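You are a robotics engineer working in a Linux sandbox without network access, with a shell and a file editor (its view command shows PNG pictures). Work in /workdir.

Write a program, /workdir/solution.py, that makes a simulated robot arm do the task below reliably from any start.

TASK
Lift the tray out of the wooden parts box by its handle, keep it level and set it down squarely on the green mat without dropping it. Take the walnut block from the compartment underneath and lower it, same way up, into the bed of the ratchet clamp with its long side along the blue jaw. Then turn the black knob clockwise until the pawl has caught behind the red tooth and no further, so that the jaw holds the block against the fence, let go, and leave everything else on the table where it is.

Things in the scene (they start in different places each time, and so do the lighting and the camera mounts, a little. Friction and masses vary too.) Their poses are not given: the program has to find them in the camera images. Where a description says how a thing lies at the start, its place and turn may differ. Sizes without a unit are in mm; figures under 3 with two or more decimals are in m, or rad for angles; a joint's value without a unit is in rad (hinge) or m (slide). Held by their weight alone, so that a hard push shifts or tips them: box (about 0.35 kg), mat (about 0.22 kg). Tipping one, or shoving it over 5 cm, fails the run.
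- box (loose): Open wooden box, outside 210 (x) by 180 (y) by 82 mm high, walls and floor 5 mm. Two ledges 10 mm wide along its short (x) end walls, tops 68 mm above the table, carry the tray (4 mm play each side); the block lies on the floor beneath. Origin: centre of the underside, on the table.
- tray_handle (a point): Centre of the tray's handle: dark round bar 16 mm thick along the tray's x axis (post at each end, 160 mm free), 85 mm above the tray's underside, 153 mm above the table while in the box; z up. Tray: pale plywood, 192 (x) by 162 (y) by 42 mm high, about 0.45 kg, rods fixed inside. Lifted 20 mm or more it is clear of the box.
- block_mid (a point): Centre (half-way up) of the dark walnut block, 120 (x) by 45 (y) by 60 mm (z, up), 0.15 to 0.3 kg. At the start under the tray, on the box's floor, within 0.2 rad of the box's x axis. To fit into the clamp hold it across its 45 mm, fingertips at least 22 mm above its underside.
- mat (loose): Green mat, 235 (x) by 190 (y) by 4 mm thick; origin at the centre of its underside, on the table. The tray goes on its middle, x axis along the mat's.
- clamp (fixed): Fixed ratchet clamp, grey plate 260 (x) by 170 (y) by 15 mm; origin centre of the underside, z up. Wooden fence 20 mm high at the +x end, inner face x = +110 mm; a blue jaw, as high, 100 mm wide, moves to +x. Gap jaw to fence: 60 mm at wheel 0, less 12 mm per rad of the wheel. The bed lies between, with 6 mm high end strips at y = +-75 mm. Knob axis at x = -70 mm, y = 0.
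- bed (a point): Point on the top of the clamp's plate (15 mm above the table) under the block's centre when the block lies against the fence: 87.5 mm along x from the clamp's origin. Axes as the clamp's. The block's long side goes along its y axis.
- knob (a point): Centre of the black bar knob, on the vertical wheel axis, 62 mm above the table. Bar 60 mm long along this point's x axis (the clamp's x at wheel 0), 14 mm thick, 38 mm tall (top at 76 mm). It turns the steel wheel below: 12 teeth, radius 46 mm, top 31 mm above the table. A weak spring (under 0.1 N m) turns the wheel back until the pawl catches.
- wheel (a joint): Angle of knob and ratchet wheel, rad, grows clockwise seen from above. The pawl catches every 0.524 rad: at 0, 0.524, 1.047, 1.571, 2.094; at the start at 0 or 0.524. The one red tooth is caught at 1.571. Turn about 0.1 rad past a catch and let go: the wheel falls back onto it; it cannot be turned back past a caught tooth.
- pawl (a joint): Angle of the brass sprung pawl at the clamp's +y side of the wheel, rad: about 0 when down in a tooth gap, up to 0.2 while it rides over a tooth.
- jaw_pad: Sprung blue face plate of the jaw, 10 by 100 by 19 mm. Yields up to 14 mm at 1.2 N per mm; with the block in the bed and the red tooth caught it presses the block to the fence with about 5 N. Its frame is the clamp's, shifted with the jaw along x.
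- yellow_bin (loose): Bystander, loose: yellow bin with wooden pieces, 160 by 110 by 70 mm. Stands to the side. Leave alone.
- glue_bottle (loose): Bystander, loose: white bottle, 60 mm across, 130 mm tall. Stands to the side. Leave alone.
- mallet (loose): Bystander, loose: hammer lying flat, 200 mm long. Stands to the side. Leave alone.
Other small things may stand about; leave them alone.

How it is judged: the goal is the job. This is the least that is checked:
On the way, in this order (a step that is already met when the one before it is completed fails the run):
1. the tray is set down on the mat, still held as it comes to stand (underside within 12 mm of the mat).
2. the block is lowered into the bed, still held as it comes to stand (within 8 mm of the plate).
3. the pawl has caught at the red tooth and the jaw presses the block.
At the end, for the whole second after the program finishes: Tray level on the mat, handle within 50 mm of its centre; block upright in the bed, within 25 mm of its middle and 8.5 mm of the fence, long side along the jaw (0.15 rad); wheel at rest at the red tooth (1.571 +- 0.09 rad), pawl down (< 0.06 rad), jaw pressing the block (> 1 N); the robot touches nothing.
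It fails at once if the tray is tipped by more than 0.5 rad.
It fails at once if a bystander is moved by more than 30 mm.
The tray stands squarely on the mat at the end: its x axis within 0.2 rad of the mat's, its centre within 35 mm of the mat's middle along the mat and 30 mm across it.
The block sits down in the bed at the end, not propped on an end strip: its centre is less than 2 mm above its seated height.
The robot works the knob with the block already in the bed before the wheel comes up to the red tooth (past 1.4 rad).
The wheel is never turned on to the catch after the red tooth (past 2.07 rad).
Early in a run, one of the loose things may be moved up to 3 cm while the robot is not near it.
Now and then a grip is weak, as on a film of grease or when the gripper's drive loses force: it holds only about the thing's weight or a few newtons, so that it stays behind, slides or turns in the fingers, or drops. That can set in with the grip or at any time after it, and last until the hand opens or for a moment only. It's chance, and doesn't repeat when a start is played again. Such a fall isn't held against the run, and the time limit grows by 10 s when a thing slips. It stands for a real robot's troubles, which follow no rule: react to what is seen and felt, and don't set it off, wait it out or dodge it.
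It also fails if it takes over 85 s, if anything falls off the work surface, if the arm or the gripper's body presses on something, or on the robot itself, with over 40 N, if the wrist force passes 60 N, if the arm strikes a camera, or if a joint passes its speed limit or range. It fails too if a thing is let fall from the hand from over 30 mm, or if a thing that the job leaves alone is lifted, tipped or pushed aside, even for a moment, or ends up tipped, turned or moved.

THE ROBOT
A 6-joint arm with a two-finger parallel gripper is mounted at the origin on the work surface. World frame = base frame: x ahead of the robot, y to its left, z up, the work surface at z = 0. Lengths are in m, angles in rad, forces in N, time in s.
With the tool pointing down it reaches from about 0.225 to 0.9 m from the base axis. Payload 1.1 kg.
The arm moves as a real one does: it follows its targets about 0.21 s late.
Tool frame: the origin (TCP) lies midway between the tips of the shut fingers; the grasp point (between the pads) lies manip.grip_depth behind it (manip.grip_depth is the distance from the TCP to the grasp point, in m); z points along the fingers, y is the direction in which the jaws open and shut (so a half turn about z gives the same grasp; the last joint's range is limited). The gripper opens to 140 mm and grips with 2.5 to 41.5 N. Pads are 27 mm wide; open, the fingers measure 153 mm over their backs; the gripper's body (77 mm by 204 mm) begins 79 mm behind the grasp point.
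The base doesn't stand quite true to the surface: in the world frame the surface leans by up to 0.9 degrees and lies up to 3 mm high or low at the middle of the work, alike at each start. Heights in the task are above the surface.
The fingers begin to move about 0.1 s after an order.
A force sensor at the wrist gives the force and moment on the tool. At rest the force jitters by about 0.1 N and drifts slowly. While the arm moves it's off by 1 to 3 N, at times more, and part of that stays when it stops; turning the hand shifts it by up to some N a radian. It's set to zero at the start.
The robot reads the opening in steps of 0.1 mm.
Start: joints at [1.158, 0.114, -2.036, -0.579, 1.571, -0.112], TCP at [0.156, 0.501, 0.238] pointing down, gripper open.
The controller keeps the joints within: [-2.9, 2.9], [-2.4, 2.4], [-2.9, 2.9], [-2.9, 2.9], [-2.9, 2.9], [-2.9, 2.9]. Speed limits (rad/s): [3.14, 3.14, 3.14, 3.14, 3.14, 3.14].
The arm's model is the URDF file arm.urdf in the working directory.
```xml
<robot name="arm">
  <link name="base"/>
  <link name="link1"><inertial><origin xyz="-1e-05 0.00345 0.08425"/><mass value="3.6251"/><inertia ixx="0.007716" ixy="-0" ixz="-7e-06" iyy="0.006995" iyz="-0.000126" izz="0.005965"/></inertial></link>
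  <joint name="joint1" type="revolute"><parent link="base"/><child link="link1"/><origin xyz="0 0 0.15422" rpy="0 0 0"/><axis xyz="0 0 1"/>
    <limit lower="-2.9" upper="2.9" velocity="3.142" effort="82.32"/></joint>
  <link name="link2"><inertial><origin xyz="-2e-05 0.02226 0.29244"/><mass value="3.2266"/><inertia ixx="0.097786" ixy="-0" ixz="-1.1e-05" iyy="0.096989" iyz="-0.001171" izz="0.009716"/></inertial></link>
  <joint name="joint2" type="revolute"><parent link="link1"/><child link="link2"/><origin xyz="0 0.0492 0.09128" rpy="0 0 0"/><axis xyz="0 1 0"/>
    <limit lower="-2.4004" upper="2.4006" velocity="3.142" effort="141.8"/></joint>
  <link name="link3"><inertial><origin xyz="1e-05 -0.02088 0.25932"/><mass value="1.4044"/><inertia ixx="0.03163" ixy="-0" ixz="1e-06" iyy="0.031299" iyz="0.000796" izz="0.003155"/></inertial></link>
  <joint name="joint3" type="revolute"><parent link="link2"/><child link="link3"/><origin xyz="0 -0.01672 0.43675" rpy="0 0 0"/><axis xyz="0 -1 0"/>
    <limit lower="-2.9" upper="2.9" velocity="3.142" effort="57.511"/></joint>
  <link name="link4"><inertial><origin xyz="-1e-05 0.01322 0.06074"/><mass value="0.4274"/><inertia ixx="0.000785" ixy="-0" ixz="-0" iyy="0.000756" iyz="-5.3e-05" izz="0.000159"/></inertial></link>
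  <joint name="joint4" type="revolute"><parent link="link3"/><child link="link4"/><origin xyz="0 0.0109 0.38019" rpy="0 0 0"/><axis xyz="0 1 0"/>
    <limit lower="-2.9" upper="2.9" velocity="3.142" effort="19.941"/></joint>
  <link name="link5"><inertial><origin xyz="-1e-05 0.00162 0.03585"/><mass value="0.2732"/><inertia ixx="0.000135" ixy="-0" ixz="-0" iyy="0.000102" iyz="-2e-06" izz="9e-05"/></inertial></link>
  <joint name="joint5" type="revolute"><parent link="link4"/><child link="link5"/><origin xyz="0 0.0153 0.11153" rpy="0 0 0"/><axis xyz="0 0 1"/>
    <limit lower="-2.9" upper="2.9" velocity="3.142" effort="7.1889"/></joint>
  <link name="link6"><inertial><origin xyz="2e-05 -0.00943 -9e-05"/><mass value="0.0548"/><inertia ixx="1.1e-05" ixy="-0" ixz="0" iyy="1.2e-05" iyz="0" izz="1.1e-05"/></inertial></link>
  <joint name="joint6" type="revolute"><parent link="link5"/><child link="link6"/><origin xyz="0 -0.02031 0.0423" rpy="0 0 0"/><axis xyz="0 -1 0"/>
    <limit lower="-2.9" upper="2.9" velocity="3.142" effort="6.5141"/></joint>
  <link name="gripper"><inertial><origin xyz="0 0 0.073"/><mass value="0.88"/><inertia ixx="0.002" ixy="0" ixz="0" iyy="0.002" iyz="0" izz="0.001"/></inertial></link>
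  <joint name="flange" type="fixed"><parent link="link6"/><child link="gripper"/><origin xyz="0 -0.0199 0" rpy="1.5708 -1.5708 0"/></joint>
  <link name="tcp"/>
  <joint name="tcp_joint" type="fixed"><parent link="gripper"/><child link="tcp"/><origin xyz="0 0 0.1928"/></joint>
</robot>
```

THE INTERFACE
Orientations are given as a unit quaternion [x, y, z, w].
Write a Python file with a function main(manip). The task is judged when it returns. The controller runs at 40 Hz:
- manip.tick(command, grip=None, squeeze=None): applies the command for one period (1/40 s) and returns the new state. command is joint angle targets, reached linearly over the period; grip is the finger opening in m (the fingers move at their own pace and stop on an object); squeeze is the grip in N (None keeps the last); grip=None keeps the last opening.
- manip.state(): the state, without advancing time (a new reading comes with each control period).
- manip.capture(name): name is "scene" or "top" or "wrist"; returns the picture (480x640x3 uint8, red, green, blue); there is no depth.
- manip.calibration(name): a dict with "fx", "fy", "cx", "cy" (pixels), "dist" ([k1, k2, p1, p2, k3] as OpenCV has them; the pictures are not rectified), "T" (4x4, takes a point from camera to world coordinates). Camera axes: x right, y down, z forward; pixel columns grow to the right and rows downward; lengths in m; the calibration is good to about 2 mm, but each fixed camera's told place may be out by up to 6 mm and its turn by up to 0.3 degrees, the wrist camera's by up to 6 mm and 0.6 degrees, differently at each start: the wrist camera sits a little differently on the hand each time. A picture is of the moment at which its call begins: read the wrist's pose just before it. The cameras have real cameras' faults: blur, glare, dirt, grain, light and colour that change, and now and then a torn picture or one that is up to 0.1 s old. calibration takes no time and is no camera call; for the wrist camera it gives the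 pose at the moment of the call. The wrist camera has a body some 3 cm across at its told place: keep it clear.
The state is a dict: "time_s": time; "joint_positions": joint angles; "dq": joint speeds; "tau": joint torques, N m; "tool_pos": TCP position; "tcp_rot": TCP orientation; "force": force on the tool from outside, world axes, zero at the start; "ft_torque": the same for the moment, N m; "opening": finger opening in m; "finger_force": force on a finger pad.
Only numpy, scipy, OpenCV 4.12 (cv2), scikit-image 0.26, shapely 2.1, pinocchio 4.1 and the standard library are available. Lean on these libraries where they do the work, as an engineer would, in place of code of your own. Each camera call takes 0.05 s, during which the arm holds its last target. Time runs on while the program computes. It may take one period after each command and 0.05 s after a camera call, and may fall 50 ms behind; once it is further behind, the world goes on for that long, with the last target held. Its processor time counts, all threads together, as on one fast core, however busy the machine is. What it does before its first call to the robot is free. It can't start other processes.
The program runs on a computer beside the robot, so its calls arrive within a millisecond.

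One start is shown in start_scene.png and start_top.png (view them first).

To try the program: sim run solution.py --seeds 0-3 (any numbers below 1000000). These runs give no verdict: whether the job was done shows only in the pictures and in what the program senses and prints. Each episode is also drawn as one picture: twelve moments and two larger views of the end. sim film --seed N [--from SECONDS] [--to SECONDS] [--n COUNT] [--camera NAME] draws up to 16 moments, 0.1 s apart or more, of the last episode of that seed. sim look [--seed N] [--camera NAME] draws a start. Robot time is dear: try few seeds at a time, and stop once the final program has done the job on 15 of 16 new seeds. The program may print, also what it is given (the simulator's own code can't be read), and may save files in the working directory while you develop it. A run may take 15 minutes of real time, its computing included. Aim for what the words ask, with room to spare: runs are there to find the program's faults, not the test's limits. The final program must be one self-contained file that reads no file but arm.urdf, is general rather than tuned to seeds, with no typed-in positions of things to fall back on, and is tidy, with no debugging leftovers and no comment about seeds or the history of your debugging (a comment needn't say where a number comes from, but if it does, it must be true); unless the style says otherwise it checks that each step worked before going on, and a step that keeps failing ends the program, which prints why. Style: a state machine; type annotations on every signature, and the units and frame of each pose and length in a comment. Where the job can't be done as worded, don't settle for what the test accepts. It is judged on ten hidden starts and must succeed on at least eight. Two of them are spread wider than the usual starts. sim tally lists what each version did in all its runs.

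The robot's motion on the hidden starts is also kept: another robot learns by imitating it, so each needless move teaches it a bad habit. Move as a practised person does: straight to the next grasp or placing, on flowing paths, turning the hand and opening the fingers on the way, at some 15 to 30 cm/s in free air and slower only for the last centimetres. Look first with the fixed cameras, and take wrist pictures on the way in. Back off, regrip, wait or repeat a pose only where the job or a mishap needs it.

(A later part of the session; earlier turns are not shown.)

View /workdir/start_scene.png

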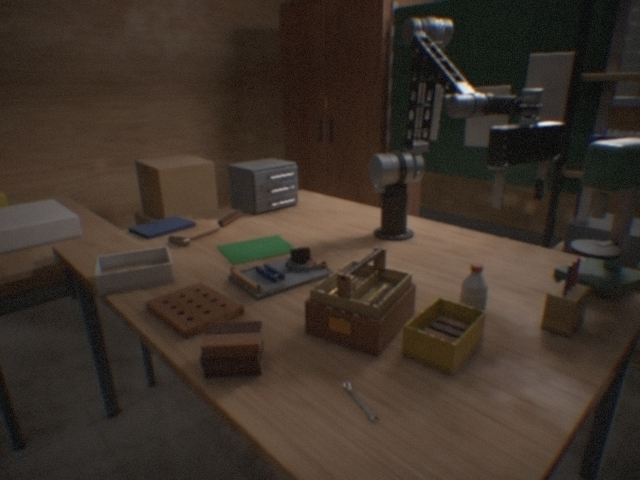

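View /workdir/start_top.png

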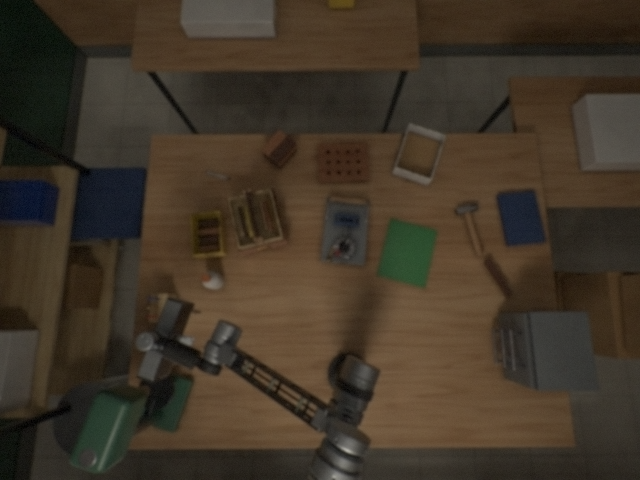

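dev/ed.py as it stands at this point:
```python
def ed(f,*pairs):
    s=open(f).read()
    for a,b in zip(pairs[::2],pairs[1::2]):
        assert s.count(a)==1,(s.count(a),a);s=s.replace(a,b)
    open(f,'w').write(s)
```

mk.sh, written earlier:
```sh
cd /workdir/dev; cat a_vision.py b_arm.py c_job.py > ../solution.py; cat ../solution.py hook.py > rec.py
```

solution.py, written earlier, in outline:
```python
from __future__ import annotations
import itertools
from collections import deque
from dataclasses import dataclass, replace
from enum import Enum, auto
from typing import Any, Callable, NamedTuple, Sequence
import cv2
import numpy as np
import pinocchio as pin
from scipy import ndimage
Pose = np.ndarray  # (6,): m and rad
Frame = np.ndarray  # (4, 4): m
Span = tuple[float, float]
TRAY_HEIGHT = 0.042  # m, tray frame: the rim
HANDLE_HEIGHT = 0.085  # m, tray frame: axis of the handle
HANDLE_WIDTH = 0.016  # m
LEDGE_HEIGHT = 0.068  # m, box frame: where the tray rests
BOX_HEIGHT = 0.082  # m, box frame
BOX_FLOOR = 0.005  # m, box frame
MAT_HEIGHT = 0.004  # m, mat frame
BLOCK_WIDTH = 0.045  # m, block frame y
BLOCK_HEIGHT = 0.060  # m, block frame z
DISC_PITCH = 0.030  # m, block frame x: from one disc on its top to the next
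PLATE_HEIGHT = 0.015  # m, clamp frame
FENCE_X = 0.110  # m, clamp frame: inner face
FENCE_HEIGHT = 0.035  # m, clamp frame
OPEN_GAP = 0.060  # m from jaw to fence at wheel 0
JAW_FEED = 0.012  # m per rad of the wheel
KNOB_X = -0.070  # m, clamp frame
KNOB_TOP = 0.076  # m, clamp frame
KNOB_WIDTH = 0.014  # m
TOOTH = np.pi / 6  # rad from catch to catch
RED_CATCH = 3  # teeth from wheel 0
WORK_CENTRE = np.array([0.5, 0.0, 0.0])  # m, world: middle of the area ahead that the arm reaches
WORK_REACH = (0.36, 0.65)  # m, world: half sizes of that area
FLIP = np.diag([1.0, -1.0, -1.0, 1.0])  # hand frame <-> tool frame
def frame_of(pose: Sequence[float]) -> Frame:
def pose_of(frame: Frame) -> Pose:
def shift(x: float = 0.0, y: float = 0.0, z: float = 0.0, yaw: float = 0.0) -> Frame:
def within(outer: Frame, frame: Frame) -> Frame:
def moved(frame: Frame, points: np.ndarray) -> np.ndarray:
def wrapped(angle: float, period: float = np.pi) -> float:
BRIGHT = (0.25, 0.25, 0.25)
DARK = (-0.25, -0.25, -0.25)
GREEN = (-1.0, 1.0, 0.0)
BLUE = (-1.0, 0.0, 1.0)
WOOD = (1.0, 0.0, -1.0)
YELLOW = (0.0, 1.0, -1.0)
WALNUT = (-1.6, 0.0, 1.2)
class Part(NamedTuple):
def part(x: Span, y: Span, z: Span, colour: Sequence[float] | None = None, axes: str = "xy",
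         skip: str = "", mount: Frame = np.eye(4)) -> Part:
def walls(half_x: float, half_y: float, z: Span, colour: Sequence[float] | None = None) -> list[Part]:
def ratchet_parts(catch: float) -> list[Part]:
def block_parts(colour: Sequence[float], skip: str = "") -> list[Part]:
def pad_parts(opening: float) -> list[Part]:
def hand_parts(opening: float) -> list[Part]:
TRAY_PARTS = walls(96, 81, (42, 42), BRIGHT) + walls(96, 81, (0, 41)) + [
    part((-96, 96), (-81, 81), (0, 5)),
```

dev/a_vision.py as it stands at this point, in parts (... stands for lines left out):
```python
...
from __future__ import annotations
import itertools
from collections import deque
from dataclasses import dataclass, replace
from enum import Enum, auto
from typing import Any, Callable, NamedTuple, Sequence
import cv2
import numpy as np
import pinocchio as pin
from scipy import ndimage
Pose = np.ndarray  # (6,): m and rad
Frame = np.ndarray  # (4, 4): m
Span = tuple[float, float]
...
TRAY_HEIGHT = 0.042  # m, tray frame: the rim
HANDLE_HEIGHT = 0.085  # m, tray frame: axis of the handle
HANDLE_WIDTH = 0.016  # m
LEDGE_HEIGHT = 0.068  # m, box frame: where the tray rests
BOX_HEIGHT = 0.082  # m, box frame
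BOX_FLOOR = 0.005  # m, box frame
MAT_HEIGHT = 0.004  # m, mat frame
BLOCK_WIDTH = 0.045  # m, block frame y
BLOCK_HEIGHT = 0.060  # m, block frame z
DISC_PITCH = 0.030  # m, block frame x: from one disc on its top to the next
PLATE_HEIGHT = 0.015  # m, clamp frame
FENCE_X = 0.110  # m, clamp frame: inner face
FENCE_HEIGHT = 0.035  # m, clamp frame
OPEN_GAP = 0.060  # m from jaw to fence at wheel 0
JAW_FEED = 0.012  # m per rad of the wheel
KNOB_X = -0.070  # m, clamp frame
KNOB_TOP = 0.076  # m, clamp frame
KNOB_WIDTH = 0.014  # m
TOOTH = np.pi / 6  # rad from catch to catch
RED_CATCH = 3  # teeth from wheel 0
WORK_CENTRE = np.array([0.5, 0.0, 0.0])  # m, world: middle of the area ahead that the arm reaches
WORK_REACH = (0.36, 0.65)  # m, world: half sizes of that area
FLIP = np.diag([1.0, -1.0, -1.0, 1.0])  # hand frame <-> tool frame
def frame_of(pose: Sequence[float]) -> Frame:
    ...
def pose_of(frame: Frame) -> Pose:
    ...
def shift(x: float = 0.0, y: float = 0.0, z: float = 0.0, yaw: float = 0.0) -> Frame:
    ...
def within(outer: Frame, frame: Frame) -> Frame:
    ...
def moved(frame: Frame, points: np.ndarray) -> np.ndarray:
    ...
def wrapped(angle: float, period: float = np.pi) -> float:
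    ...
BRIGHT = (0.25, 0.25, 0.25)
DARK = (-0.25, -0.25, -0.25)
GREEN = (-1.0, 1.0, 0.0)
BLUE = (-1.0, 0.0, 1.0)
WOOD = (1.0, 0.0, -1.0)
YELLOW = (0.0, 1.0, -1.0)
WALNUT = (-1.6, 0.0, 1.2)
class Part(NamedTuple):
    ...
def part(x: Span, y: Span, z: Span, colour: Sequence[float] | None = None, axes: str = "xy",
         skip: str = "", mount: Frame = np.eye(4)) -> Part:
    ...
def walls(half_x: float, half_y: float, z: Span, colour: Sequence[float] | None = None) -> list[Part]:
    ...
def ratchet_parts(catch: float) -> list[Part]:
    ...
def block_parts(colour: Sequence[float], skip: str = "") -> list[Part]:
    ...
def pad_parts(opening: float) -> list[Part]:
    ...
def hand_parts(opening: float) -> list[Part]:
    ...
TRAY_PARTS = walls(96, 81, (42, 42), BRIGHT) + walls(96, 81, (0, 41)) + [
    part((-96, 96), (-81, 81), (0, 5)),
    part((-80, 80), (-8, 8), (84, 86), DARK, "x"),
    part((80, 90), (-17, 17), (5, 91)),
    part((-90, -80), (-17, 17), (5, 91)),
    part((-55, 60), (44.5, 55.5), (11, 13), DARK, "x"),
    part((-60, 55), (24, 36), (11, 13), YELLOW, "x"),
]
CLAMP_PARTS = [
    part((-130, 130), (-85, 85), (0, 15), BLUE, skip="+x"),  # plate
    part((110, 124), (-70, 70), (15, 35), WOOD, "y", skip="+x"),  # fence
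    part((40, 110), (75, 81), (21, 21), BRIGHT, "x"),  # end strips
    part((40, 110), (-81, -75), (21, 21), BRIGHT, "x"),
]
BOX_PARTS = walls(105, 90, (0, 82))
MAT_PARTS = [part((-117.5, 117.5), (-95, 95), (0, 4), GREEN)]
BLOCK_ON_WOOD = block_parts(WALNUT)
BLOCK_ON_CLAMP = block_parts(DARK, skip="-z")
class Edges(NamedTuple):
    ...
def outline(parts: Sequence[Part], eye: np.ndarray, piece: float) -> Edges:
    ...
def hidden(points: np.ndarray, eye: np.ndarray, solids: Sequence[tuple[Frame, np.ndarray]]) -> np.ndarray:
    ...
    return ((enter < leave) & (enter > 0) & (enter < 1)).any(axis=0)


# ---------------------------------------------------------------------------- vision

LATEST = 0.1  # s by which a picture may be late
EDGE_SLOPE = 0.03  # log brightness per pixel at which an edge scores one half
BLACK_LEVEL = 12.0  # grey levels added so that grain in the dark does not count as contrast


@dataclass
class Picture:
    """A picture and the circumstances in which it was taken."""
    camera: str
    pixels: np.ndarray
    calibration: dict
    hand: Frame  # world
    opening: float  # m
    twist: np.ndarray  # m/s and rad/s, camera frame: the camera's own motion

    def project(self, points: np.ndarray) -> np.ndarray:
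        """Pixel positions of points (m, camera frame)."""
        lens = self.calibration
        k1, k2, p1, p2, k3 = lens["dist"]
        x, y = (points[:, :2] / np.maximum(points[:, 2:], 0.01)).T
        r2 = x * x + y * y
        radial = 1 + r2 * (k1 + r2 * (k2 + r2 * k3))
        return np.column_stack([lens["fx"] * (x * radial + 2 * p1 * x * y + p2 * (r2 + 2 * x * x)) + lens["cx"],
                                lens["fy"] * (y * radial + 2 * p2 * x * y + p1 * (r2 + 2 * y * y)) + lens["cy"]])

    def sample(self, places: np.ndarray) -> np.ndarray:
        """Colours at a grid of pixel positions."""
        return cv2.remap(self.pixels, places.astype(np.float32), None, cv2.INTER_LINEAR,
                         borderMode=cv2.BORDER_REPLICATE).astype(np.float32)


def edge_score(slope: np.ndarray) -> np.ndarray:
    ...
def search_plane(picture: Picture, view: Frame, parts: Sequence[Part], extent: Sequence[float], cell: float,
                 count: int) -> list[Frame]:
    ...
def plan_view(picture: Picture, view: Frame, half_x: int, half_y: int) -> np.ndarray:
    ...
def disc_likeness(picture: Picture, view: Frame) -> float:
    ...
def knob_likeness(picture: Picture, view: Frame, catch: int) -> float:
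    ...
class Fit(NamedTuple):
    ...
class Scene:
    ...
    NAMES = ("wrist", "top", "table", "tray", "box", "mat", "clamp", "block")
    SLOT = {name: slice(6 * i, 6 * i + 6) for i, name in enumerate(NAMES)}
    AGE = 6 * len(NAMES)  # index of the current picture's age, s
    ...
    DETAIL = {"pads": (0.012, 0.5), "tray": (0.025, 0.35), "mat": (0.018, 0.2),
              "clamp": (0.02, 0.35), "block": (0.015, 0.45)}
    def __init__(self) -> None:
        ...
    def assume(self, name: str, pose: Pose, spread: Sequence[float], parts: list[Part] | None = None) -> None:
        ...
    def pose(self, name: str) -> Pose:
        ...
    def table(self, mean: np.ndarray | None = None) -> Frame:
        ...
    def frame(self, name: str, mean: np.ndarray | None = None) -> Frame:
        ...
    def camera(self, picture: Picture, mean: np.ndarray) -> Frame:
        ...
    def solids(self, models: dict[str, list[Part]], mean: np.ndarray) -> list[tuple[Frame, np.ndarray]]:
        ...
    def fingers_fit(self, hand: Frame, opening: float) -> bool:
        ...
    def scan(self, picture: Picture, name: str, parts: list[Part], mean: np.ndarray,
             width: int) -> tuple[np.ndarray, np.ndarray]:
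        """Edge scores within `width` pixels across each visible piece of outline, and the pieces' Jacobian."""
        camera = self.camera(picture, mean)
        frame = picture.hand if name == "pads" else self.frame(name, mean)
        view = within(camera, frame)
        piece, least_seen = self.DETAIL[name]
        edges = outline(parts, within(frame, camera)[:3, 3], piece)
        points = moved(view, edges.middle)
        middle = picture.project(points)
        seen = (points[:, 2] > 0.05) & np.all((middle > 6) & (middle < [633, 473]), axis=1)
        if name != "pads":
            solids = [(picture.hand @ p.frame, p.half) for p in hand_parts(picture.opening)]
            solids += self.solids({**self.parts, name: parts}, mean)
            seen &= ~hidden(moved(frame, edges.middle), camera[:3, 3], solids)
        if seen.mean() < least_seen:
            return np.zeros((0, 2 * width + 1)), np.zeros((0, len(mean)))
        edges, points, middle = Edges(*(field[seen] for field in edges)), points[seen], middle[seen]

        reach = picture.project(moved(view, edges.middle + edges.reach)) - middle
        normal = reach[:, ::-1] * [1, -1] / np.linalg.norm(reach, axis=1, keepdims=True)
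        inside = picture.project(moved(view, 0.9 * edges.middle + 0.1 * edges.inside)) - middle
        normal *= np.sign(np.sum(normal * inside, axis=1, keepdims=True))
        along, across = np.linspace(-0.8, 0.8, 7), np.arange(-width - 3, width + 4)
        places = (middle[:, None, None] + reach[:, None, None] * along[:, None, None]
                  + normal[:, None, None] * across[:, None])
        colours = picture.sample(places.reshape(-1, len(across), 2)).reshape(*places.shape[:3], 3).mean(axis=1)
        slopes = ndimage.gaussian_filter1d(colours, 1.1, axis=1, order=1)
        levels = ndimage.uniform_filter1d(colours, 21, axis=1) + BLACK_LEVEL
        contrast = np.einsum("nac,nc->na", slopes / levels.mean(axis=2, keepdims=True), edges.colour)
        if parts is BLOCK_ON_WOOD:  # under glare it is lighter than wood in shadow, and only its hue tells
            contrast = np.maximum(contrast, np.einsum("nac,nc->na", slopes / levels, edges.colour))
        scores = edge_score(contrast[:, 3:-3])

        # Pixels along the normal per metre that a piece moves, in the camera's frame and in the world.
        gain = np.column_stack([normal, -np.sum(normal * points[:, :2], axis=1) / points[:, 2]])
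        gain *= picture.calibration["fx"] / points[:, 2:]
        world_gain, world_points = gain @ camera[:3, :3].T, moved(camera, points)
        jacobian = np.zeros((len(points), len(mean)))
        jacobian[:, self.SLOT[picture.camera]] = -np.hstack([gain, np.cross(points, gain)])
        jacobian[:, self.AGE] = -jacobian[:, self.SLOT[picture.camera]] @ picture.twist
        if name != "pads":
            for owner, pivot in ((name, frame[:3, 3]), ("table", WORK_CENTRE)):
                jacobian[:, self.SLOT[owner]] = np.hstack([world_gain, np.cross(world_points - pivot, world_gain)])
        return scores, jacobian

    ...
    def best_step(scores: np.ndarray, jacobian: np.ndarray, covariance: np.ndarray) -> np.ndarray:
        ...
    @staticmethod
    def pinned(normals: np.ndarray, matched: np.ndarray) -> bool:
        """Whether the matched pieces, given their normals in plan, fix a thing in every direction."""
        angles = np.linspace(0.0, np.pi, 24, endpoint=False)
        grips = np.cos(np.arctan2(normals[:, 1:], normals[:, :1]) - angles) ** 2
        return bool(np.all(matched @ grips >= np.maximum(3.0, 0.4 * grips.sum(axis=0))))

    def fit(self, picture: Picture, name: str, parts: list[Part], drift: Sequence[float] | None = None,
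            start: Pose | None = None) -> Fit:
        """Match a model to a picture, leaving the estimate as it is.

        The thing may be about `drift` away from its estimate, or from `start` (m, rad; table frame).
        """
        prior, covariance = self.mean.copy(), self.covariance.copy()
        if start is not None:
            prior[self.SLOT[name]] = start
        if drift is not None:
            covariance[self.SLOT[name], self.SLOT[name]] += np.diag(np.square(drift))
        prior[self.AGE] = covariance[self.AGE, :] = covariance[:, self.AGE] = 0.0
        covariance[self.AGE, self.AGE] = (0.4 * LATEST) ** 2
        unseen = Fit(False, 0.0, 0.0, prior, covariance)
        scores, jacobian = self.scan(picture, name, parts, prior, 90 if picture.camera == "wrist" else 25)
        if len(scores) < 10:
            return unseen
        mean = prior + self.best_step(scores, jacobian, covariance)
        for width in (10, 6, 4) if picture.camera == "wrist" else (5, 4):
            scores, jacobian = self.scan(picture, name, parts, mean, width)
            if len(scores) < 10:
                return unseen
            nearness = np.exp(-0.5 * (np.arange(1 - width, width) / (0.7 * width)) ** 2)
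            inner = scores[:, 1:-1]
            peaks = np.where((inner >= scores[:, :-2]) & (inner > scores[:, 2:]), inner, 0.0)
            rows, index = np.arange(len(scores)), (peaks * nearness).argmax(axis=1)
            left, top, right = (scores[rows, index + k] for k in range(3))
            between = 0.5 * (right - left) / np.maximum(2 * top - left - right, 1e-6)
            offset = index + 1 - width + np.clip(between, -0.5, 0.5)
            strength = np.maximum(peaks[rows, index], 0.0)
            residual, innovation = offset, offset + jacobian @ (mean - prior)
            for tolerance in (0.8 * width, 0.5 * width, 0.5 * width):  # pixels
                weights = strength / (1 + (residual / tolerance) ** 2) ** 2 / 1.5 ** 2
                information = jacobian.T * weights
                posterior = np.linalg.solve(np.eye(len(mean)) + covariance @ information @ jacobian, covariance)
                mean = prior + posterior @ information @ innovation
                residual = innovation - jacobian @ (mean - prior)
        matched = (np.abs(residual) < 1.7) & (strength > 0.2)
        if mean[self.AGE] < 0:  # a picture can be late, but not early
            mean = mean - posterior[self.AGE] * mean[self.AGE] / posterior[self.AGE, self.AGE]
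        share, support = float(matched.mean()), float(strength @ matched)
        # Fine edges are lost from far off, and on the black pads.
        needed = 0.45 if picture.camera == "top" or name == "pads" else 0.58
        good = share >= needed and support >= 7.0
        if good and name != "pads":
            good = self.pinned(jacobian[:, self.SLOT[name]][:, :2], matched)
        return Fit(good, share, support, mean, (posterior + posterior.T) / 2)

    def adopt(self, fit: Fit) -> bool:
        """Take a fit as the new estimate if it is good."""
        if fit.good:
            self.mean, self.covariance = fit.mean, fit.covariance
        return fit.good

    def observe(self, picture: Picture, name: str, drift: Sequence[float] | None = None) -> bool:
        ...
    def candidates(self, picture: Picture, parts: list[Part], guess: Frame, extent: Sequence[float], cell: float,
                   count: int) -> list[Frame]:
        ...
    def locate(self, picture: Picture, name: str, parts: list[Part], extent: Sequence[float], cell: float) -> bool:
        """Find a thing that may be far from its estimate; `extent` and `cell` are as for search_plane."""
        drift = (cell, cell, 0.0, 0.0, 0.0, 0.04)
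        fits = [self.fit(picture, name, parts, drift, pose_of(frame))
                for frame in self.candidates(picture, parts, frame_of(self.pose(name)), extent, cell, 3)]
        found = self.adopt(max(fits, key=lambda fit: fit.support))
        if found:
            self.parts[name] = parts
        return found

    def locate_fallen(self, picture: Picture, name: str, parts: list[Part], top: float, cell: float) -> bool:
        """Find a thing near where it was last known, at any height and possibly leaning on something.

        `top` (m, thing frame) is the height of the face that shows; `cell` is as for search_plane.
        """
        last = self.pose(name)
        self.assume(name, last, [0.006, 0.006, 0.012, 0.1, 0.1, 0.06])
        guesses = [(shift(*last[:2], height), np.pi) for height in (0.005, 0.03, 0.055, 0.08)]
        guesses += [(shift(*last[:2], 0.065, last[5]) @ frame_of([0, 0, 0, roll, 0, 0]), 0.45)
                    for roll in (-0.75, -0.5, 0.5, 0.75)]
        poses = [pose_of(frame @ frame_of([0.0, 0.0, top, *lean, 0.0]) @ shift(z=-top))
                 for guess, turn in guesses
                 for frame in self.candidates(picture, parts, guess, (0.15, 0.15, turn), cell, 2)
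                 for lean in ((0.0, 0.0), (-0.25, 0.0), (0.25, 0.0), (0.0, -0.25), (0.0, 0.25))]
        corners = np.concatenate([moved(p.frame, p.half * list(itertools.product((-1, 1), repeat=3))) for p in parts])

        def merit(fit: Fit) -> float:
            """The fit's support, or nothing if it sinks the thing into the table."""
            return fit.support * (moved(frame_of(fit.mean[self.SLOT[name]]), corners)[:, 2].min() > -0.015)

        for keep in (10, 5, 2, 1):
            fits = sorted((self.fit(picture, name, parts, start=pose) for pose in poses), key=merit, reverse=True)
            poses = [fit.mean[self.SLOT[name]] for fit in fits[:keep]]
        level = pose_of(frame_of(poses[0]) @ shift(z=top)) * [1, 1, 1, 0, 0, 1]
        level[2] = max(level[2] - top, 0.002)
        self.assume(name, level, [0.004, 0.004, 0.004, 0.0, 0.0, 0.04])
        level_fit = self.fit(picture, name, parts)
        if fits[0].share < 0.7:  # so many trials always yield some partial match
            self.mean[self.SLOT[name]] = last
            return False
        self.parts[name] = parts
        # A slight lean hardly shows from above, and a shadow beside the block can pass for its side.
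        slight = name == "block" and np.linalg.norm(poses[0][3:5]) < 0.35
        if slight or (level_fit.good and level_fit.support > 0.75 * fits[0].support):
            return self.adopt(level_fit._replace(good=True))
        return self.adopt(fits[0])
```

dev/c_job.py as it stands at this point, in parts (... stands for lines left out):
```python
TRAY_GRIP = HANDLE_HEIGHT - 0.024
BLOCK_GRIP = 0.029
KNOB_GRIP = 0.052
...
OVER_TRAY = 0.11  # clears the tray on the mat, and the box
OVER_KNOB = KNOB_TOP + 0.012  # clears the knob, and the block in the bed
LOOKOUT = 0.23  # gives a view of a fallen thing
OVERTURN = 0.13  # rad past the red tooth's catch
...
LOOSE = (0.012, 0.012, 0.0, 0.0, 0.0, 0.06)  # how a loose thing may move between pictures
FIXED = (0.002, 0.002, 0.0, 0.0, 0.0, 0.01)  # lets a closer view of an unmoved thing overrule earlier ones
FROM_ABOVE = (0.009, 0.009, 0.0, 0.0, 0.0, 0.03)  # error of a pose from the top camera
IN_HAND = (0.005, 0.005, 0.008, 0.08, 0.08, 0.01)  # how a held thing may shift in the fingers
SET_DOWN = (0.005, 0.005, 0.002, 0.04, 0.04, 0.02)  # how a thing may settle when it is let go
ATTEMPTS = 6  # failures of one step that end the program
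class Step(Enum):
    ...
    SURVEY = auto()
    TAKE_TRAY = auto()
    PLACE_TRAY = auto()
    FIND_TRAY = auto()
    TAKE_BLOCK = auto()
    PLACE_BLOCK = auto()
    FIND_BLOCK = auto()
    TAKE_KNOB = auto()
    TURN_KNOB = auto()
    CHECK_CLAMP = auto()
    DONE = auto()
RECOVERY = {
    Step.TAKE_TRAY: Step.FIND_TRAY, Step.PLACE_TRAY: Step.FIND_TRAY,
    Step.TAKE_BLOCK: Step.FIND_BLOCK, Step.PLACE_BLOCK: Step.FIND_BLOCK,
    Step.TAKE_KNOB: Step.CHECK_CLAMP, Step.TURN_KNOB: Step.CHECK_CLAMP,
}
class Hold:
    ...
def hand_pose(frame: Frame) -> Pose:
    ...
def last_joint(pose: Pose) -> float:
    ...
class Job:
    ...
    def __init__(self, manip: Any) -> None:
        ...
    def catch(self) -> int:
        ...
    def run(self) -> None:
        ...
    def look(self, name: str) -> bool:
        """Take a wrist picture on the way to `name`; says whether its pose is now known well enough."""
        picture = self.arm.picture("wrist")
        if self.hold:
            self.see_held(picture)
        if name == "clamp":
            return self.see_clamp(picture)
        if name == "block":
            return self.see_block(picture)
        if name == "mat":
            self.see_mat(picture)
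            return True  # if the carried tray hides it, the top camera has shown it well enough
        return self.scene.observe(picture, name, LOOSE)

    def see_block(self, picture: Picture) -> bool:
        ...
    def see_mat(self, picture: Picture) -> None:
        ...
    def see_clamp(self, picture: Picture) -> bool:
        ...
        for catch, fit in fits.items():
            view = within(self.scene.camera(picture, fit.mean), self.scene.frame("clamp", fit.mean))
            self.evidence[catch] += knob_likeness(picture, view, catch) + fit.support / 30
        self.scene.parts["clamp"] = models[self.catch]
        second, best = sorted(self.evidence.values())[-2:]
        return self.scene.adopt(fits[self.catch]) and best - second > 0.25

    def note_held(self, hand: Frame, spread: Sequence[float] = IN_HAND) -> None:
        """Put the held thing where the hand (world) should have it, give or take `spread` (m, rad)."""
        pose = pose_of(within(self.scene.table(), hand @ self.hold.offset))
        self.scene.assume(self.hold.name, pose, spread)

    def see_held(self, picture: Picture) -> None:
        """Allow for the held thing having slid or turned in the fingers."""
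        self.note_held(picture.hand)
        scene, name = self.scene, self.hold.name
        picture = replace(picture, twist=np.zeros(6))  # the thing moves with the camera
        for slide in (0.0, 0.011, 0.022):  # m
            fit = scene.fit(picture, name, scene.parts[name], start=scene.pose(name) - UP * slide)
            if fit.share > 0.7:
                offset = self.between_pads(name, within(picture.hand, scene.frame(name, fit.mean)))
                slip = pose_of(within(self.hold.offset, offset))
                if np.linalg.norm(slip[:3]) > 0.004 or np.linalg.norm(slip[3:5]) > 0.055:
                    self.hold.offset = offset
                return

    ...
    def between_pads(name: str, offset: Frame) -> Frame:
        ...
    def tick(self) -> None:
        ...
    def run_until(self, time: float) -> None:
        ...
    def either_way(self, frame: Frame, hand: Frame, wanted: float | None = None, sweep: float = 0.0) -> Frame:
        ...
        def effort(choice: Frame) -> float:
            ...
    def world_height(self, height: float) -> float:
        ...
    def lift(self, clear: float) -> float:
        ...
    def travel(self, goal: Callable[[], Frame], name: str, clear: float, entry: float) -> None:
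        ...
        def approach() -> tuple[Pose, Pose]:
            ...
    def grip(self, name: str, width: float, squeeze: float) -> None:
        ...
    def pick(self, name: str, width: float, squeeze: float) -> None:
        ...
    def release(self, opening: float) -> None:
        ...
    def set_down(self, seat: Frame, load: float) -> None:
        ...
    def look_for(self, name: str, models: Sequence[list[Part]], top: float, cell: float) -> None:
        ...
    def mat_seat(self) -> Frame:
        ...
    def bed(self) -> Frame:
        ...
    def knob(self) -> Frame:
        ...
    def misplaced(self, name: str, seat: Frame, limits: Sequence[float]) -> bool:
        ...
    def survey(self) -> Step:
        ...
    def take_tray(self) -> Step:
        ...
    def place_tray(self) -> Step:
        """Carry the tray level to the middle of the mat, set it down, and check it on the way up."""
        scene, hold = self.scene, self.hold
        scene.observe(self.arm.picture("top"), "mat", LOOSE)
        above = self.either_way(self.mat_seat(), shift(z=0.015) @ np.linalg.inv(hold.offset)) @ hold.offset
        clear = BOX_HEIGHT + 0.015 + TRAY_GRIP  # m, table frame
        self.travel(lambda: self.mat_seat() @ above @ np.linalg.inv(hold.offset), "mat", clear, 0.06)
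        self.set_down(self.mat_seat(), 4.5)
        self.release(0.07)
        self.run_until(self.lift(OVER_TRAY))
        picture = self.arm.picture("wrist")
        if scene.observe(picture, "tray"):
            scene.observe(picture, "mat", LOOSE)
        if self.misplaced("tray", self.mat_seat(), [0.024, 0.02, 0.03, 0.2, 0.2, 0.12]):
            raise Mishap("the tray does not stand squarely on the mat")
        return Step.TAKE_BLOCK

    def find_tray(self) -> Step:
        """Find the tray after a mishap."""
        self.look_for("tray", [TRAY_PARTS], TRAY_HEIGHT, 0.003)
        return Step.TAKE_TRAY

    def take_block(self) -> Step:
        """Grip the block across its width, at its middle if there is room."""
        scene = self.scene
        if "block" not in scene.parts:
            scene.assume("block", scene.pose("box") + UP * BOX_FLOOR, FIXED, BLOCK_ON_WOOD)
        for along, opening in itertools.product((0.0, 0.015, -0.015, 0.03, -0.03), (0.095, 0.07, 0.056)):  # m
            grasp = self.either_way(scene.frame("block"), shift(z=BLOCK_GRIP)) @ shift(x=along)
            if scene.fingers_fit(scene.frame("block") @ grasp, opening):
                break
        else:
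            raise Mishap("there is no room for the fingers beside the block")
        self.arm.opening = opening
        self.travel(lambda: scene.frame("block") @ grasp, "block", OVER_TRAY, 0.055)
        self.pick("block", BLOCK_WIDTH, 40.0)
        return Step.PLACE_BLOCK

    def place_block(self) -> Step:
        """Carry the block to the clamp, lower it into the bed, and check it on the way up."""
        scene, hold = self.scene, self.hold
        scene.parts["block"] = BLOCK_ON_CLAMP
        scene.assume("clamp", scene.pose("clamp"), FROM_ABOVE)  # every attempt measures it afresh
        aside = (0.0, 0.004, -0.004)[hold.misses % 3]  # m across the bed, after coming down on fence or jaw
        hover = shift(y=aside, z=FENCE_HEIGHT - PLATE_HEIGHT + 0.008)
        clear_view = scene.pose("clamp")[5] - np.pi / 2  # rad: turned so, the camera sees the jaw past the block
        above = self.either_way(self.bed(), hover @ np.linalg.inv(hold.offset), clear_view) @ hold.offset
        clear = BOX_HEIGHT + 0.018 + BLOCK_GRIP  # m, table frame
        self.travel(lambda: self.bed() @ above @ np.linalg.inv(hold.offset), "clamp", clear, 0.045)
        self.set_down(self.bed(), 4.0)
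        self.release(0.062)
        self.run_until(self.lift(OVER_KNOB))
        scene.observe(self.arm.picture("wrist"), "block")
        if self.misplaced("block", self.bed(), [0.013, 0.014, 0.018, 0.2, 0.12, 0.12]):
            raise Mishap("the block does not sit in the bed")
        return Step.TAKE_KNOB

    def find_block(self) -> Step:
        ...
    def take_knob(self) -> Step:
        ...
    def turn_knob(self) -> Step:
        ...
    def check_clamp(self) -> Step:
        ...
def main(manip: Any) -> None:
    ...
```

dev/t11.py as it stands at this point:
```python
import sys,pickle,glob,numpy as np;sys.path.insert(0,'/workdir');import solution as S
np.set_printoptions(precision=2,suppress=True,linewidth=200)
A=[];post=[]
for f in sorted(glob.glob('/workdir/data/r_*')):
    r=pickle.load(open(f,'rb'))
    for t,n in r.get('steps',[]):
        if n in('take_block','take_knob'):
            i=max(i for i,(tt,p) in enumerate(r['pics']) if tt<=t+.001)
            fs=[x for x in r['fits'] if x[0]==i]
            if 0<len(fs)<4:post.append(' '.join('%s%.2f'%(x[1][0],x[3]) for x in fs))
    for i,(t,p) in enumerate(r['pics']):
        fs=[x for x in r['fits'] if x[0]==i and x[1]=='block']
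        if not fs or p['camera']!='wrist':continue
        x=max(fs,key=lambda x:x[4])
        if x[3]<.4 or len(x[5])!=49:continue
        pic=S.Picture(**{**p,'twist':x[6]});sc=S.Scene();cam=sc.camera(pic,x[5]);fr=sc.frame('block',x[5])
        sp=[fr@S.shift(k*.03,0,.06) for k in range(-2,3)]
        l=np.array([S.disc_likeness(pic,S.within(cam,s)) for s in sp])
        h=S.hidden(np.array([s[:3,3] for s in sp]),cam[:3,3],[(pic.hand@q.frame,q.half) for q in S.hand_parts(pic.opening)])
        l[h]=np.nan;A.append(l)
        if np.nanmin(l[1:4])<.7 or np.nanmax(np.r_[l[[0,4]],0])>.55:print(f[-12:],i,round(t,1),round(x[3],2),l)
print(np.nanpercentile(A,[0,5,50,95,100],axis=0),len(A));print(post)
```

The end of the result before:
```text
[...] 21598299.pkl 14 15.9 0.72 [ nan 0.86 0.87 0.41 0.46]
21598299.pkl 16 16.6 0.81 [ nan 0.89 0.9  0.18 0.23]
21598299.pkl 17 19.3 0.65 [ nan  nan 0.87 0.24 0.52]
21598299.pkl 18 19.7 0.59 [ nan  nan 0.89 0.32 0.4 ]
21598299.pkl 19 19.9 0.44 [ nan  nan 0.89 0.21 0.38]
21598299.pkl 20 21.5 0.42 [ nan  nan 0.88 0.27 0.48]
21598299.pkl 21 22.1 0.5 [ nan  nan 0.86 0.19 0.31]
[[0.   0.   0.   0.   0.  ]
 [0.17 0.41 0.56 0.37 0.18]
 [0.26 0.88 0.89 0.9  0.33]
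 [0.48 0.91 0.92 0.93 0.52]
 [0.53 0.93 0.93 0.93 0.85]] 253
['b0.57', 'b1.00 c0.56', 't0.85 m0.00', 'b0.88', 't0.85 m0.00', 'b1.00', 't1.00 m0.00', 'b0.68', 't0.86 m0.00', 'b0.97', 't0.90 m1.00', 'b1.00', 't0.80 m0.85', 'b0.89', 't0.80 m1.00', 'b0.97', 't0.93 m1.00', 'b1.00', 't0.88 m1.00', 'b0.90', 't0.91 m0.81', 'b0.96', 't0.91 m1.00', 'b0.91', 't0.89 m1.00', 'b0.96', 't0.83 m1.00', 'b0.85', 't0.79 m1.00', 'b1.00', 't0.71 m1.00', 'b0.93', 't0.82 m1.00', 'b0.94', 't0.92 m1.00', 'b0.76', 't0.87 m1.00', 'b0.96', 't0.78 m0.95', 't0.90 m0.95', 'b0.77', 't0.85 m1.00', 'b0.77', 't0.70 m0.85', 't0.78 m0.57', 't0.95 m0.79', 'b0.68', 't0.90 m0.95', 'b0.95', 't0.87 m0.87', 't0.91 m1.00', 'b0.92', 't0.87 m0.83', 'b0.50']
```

```bash
cd /workdir/dev; python - <<'E'
from ed import ed
ed('a_vision.py',
'''    def sample(self, places''','''    def shows(self, points: np.ndarray) -> np.ndarray:
        """Which points (m, camera frame) are within the field of view."""
        places = self.project(points)
        return (points[:, 2] > 0.05) & np.all((places > 6) & (places < [633, 473]), axis=1)

    def sample(self, places''',
'''        middle = picture.project(points)
        seen = (points[:, 2] > 0.05) & np.all((middle > 6) & (middle < [633, 473]), axis=1)
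''','''        middle, seen = picture.project(points), picture.shows(points)
''',
'''            solids = [(picture.hand @ p.frame, p.half) for p in hand_parts(picture.opening)]
            solids += self.solids({**self.parts, name: parts}, mean)
''','''            solids = picture.hand_solids() + self.solids({**self.parts, name: parts}, mean)
''',
'''    def project(self, points''','''    def hand_solids(self) -> list[tuple[Frame, np.ndarray]]:
        """Frame (world) and half sizes (m) of the parts of the hand."""
        return [(self.hand @ p.frame, p.half) for p in hand_parts(self.opening)]

    def project(self, points''',
'''    def fit(self, picture: Picture, name: str, parts: list[Part], drift: Sequence[float] | None = None,
            start: Pose | None = None) -> Fit:''','''    def match(self, picture: Picture, name: str, parts: list[Part], drift: Sequence[float] | None = None,
              start: Pose | None = None) -> Fit:''',
'''    def adopt(self''','''    def fit(self, picture: Picture, name: str, parts: list[Part], drift: Sequence[float] | None = None,
            starts: Sequence[Pose | None] = (None,)) -> Fit:
        """The best match from several starts (table frame).

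        The block also matches fairly well one disc further along, so its discs are counted off.
        """
        fit = max((self.match(picture, name, parts, drift, start) for start in starts), key=lambda f: f.support)
        if name != "block":
            return fit
        camera = self.camera(picture, fit.mean)
        spots = [self.frame(name, fit.mean) @ shift(k * DISC_PITCH, 0.0, BLOCK_HEIGHT) for k in range(-2, 3)]
        spots, views = np.array(spots), within(camera, np.array(spots))
        seen = picture.shows(views[:, :3, 3]) & ~hidden(spots[:, :3, 3], camera[:3, 3], picture.hand_solids())
        votes = seen * [disc_likeness(picture, view) - DISC_LIKENESS for view in views]
        rows = np.convolve(votes, np.ones(3), "valid")  # for a row of three discs: one back, here, one on
        if rows.max() > max(rows[1], 0.0):
            start = frame_of(fit.mean[self.SLOT[name]]) @ shift((rows.argmax() - 1) * DISC_PITCH)
            fit = self.match(picture, name, parts, drift, pose_of(start))
        return fit._replace(good=fit.good and rows.max() > 0.0)

    def adopt(self''',
'''BLACK_LEVEL = 12.0''','''DISC_LIKENESS = 0.63  # correlation above which a spot on the block counts as a disc
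BLACK_LEVEL = 12.0''',
'''        fits = [self.fit(picture, name, parts, drift, pose_of(frame))
                for frame in self.candidates(picture, parts, frame_of(self.pose(name)), extent, cell, 3)]
        found = self.adopt(max(fits, key=lambda fit: fit.support))
''','''        frames = self.candidates(picture, parts, frame_of(self.pose(name)), extent, cell, 3)
        found = self.adopt(self.fit(picture, name, parts, drift, [pose_of(frame) for frame in frames]))
''','sorted((self.fit(picture','sorted((self.match(picture')
ed('c_job.py','start=scene.pose(name) - UP * slide)','starts=[scene.pose(name) - UP * slide])',
'''    def note_held(''','''    def see_placed(self, name: str) -> Picture:
        """Measure a thing that has just been let go; returns the wrist picture that shows it."""
        for _ in range(3):
            picture = self.arm.picture("wrist")
            if self.scene.observe(picture, name):
                return picture
            self.run_until(self.arm.time + 0.1)
        raise Mishap(f"the {name} is not to be seen where it was set down")

    def note_held(''',
'''        picture = self.arm.picture("wrist")
        if scene.observe(picture, "tray"):
            scene.observe(picture, "mat", LOOSE)
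''','''        scene.observe(self.see_placed("tray"), "mat", LOOSE)
''','''        scene.observe(self.arm.picture("wrist"), "block")
''','''        self.see_placed("block")
''')
E
sed -i 's/Scene\.fit/Scene.match/g' hook.py; sh mk.sh
cat > t12.py <<'E'
import sys,pickle,glob,time,numpy as np;sys.path.insert(0,'/workdir');import solution as S
np.set_printoptions(precision=0,suppress=True,linewidth=200)
for f in sorted(glob.glob('/workdir/data/r_*')):
    r=pickle.load(open(f,'rb'));o=''
    for t,n in r.get('steps',[]):
        if n in('take_block','take_knob','place_block'):
            i=max(i for i,(tt,p) in enumerate(r['pics']) if tt<=t+.001)
            fs=[x for x in r['fits'] if x[0]==i and x[1] in('block','tray')]
            if not 0<len(fs)<4 or len(fs[0][5])!=49:continue
            x=max(fs,key=lambda x:x[4]);m=x[1];pic=S.Picture(**{**r['pics'][i][1],'twist':x[6]});sc=S.Scene();sc.mean=x[5].copy();sc.covariance*=.05;p=sc.pose(m)
            if n=='place_block':
                sc.assume(m,p,S.FIXED);ok=sc.locate(pic,m,S.BLOCK_ON_WOOD,(.05,.045,.27),.0017);o+=' | pick %s %.0f'%(ok,1e3*np.linalg.norm((sc.pose(m)-p)[:2]))
            else:
                sc.assume(m,p,S.SET_DOWN);ft=sc.fit(pic,m,S.TRAY_PARTS if m=='tray' else S.BLOCK_ON_CLAMP)
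                o+=' | %s %s %.2f %.0f'%(m,ft.good,ft.share,1e3*np.linalg.norm((ft.mean[sc.SLOT[m]]-p)[:2]))
    if o:print(f[-12:-4],o)
E
python t12.py
```

```text
17732983  | block False 0.26 1 | pick False 0 | block True 0.90 5
18709082  | tray True 0.85 0 | pick False 0 | block True 0.96 1
18710128  | tray True 0.83 0 | pick False 0 | block True 1.00 2
18710744  | tray True 1.00 0 | pick False 0 | block True 0.93 1
18713857  | tray True 0.88 0 | pick False 0 | block True 0.96 1
18867319  | tray True 0.90 0 | pick True 1 | block True 1.00 1
18870425  | tray True 0.83 0 | pick True 0 | block True 1.00 2
18871788  | tray True 0.83 0 | pick True 0 | block True 0.97 1
18872293  | tray True 0.93 0 | pick True 0 | block True 1.00 1
19098236  | tray True 0.90 0 | pick True 0 | block True 0.84 0
19152028  | tray True 0.93 0 | pick True 0 | block True 0.96 1
19223974  | tray True 0.88 0 | pick True 0 | pick True 0 | pick False 0 | pick True 0 | block True 0.88 1
19271744  | tray True 0.89 0 | pick True 1 | block True 1.00 1
19367083  | tray True 0.83 0 | pick True 1 | block True 0.79 1
19370364  | tray True 0.79 0 | pick True 0 | block True 1.00 1
19428226  | tray True 0.75 0 | pick True 0 | pick True 0 | block True 0.93 0
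19429437  | tray True 0.82 0 | pick True 0 | pick True 1 | block True 0.94 0
19432328  | tray True 0.92 0 | pick True 2 | pick True 1 | block True 0.96 2
19534209  | tray True 0.87 0 | pick True 0 | block True 1.00 1
19632021  | tray True 0.78 0 | pick True 0
19689608  | tray True 0.90 0 | pick True 1 | block True 0.83 1
19975728  | tray True 0.85 0 | pick True 1 | block True 0.87 1
20053749  | tray True 0.70 0 | pick True 0 | pick True 0 | pick True 0 | pick True 0
20092681  | tray True 0.78 0 | pick True 3 | pick False 0 | pick False 0 | pick True 0
20890897  | tray True 0.95 0 | pick True 0 | block True 0.88 3
20897955  | tray True 0.90 0 | pick True 1 | block True 0.95 0
21229517  | tray True 0.88 0 | pick True 1 | pick True 0 | pick True 1 | pick True 1
21530884  | tray True 0.89 0 | pick True 0 | pick True 0 | block True 0.92 1
21598299  | tray True 0.89 0 | pick True 30 | block False 0.00 28
```

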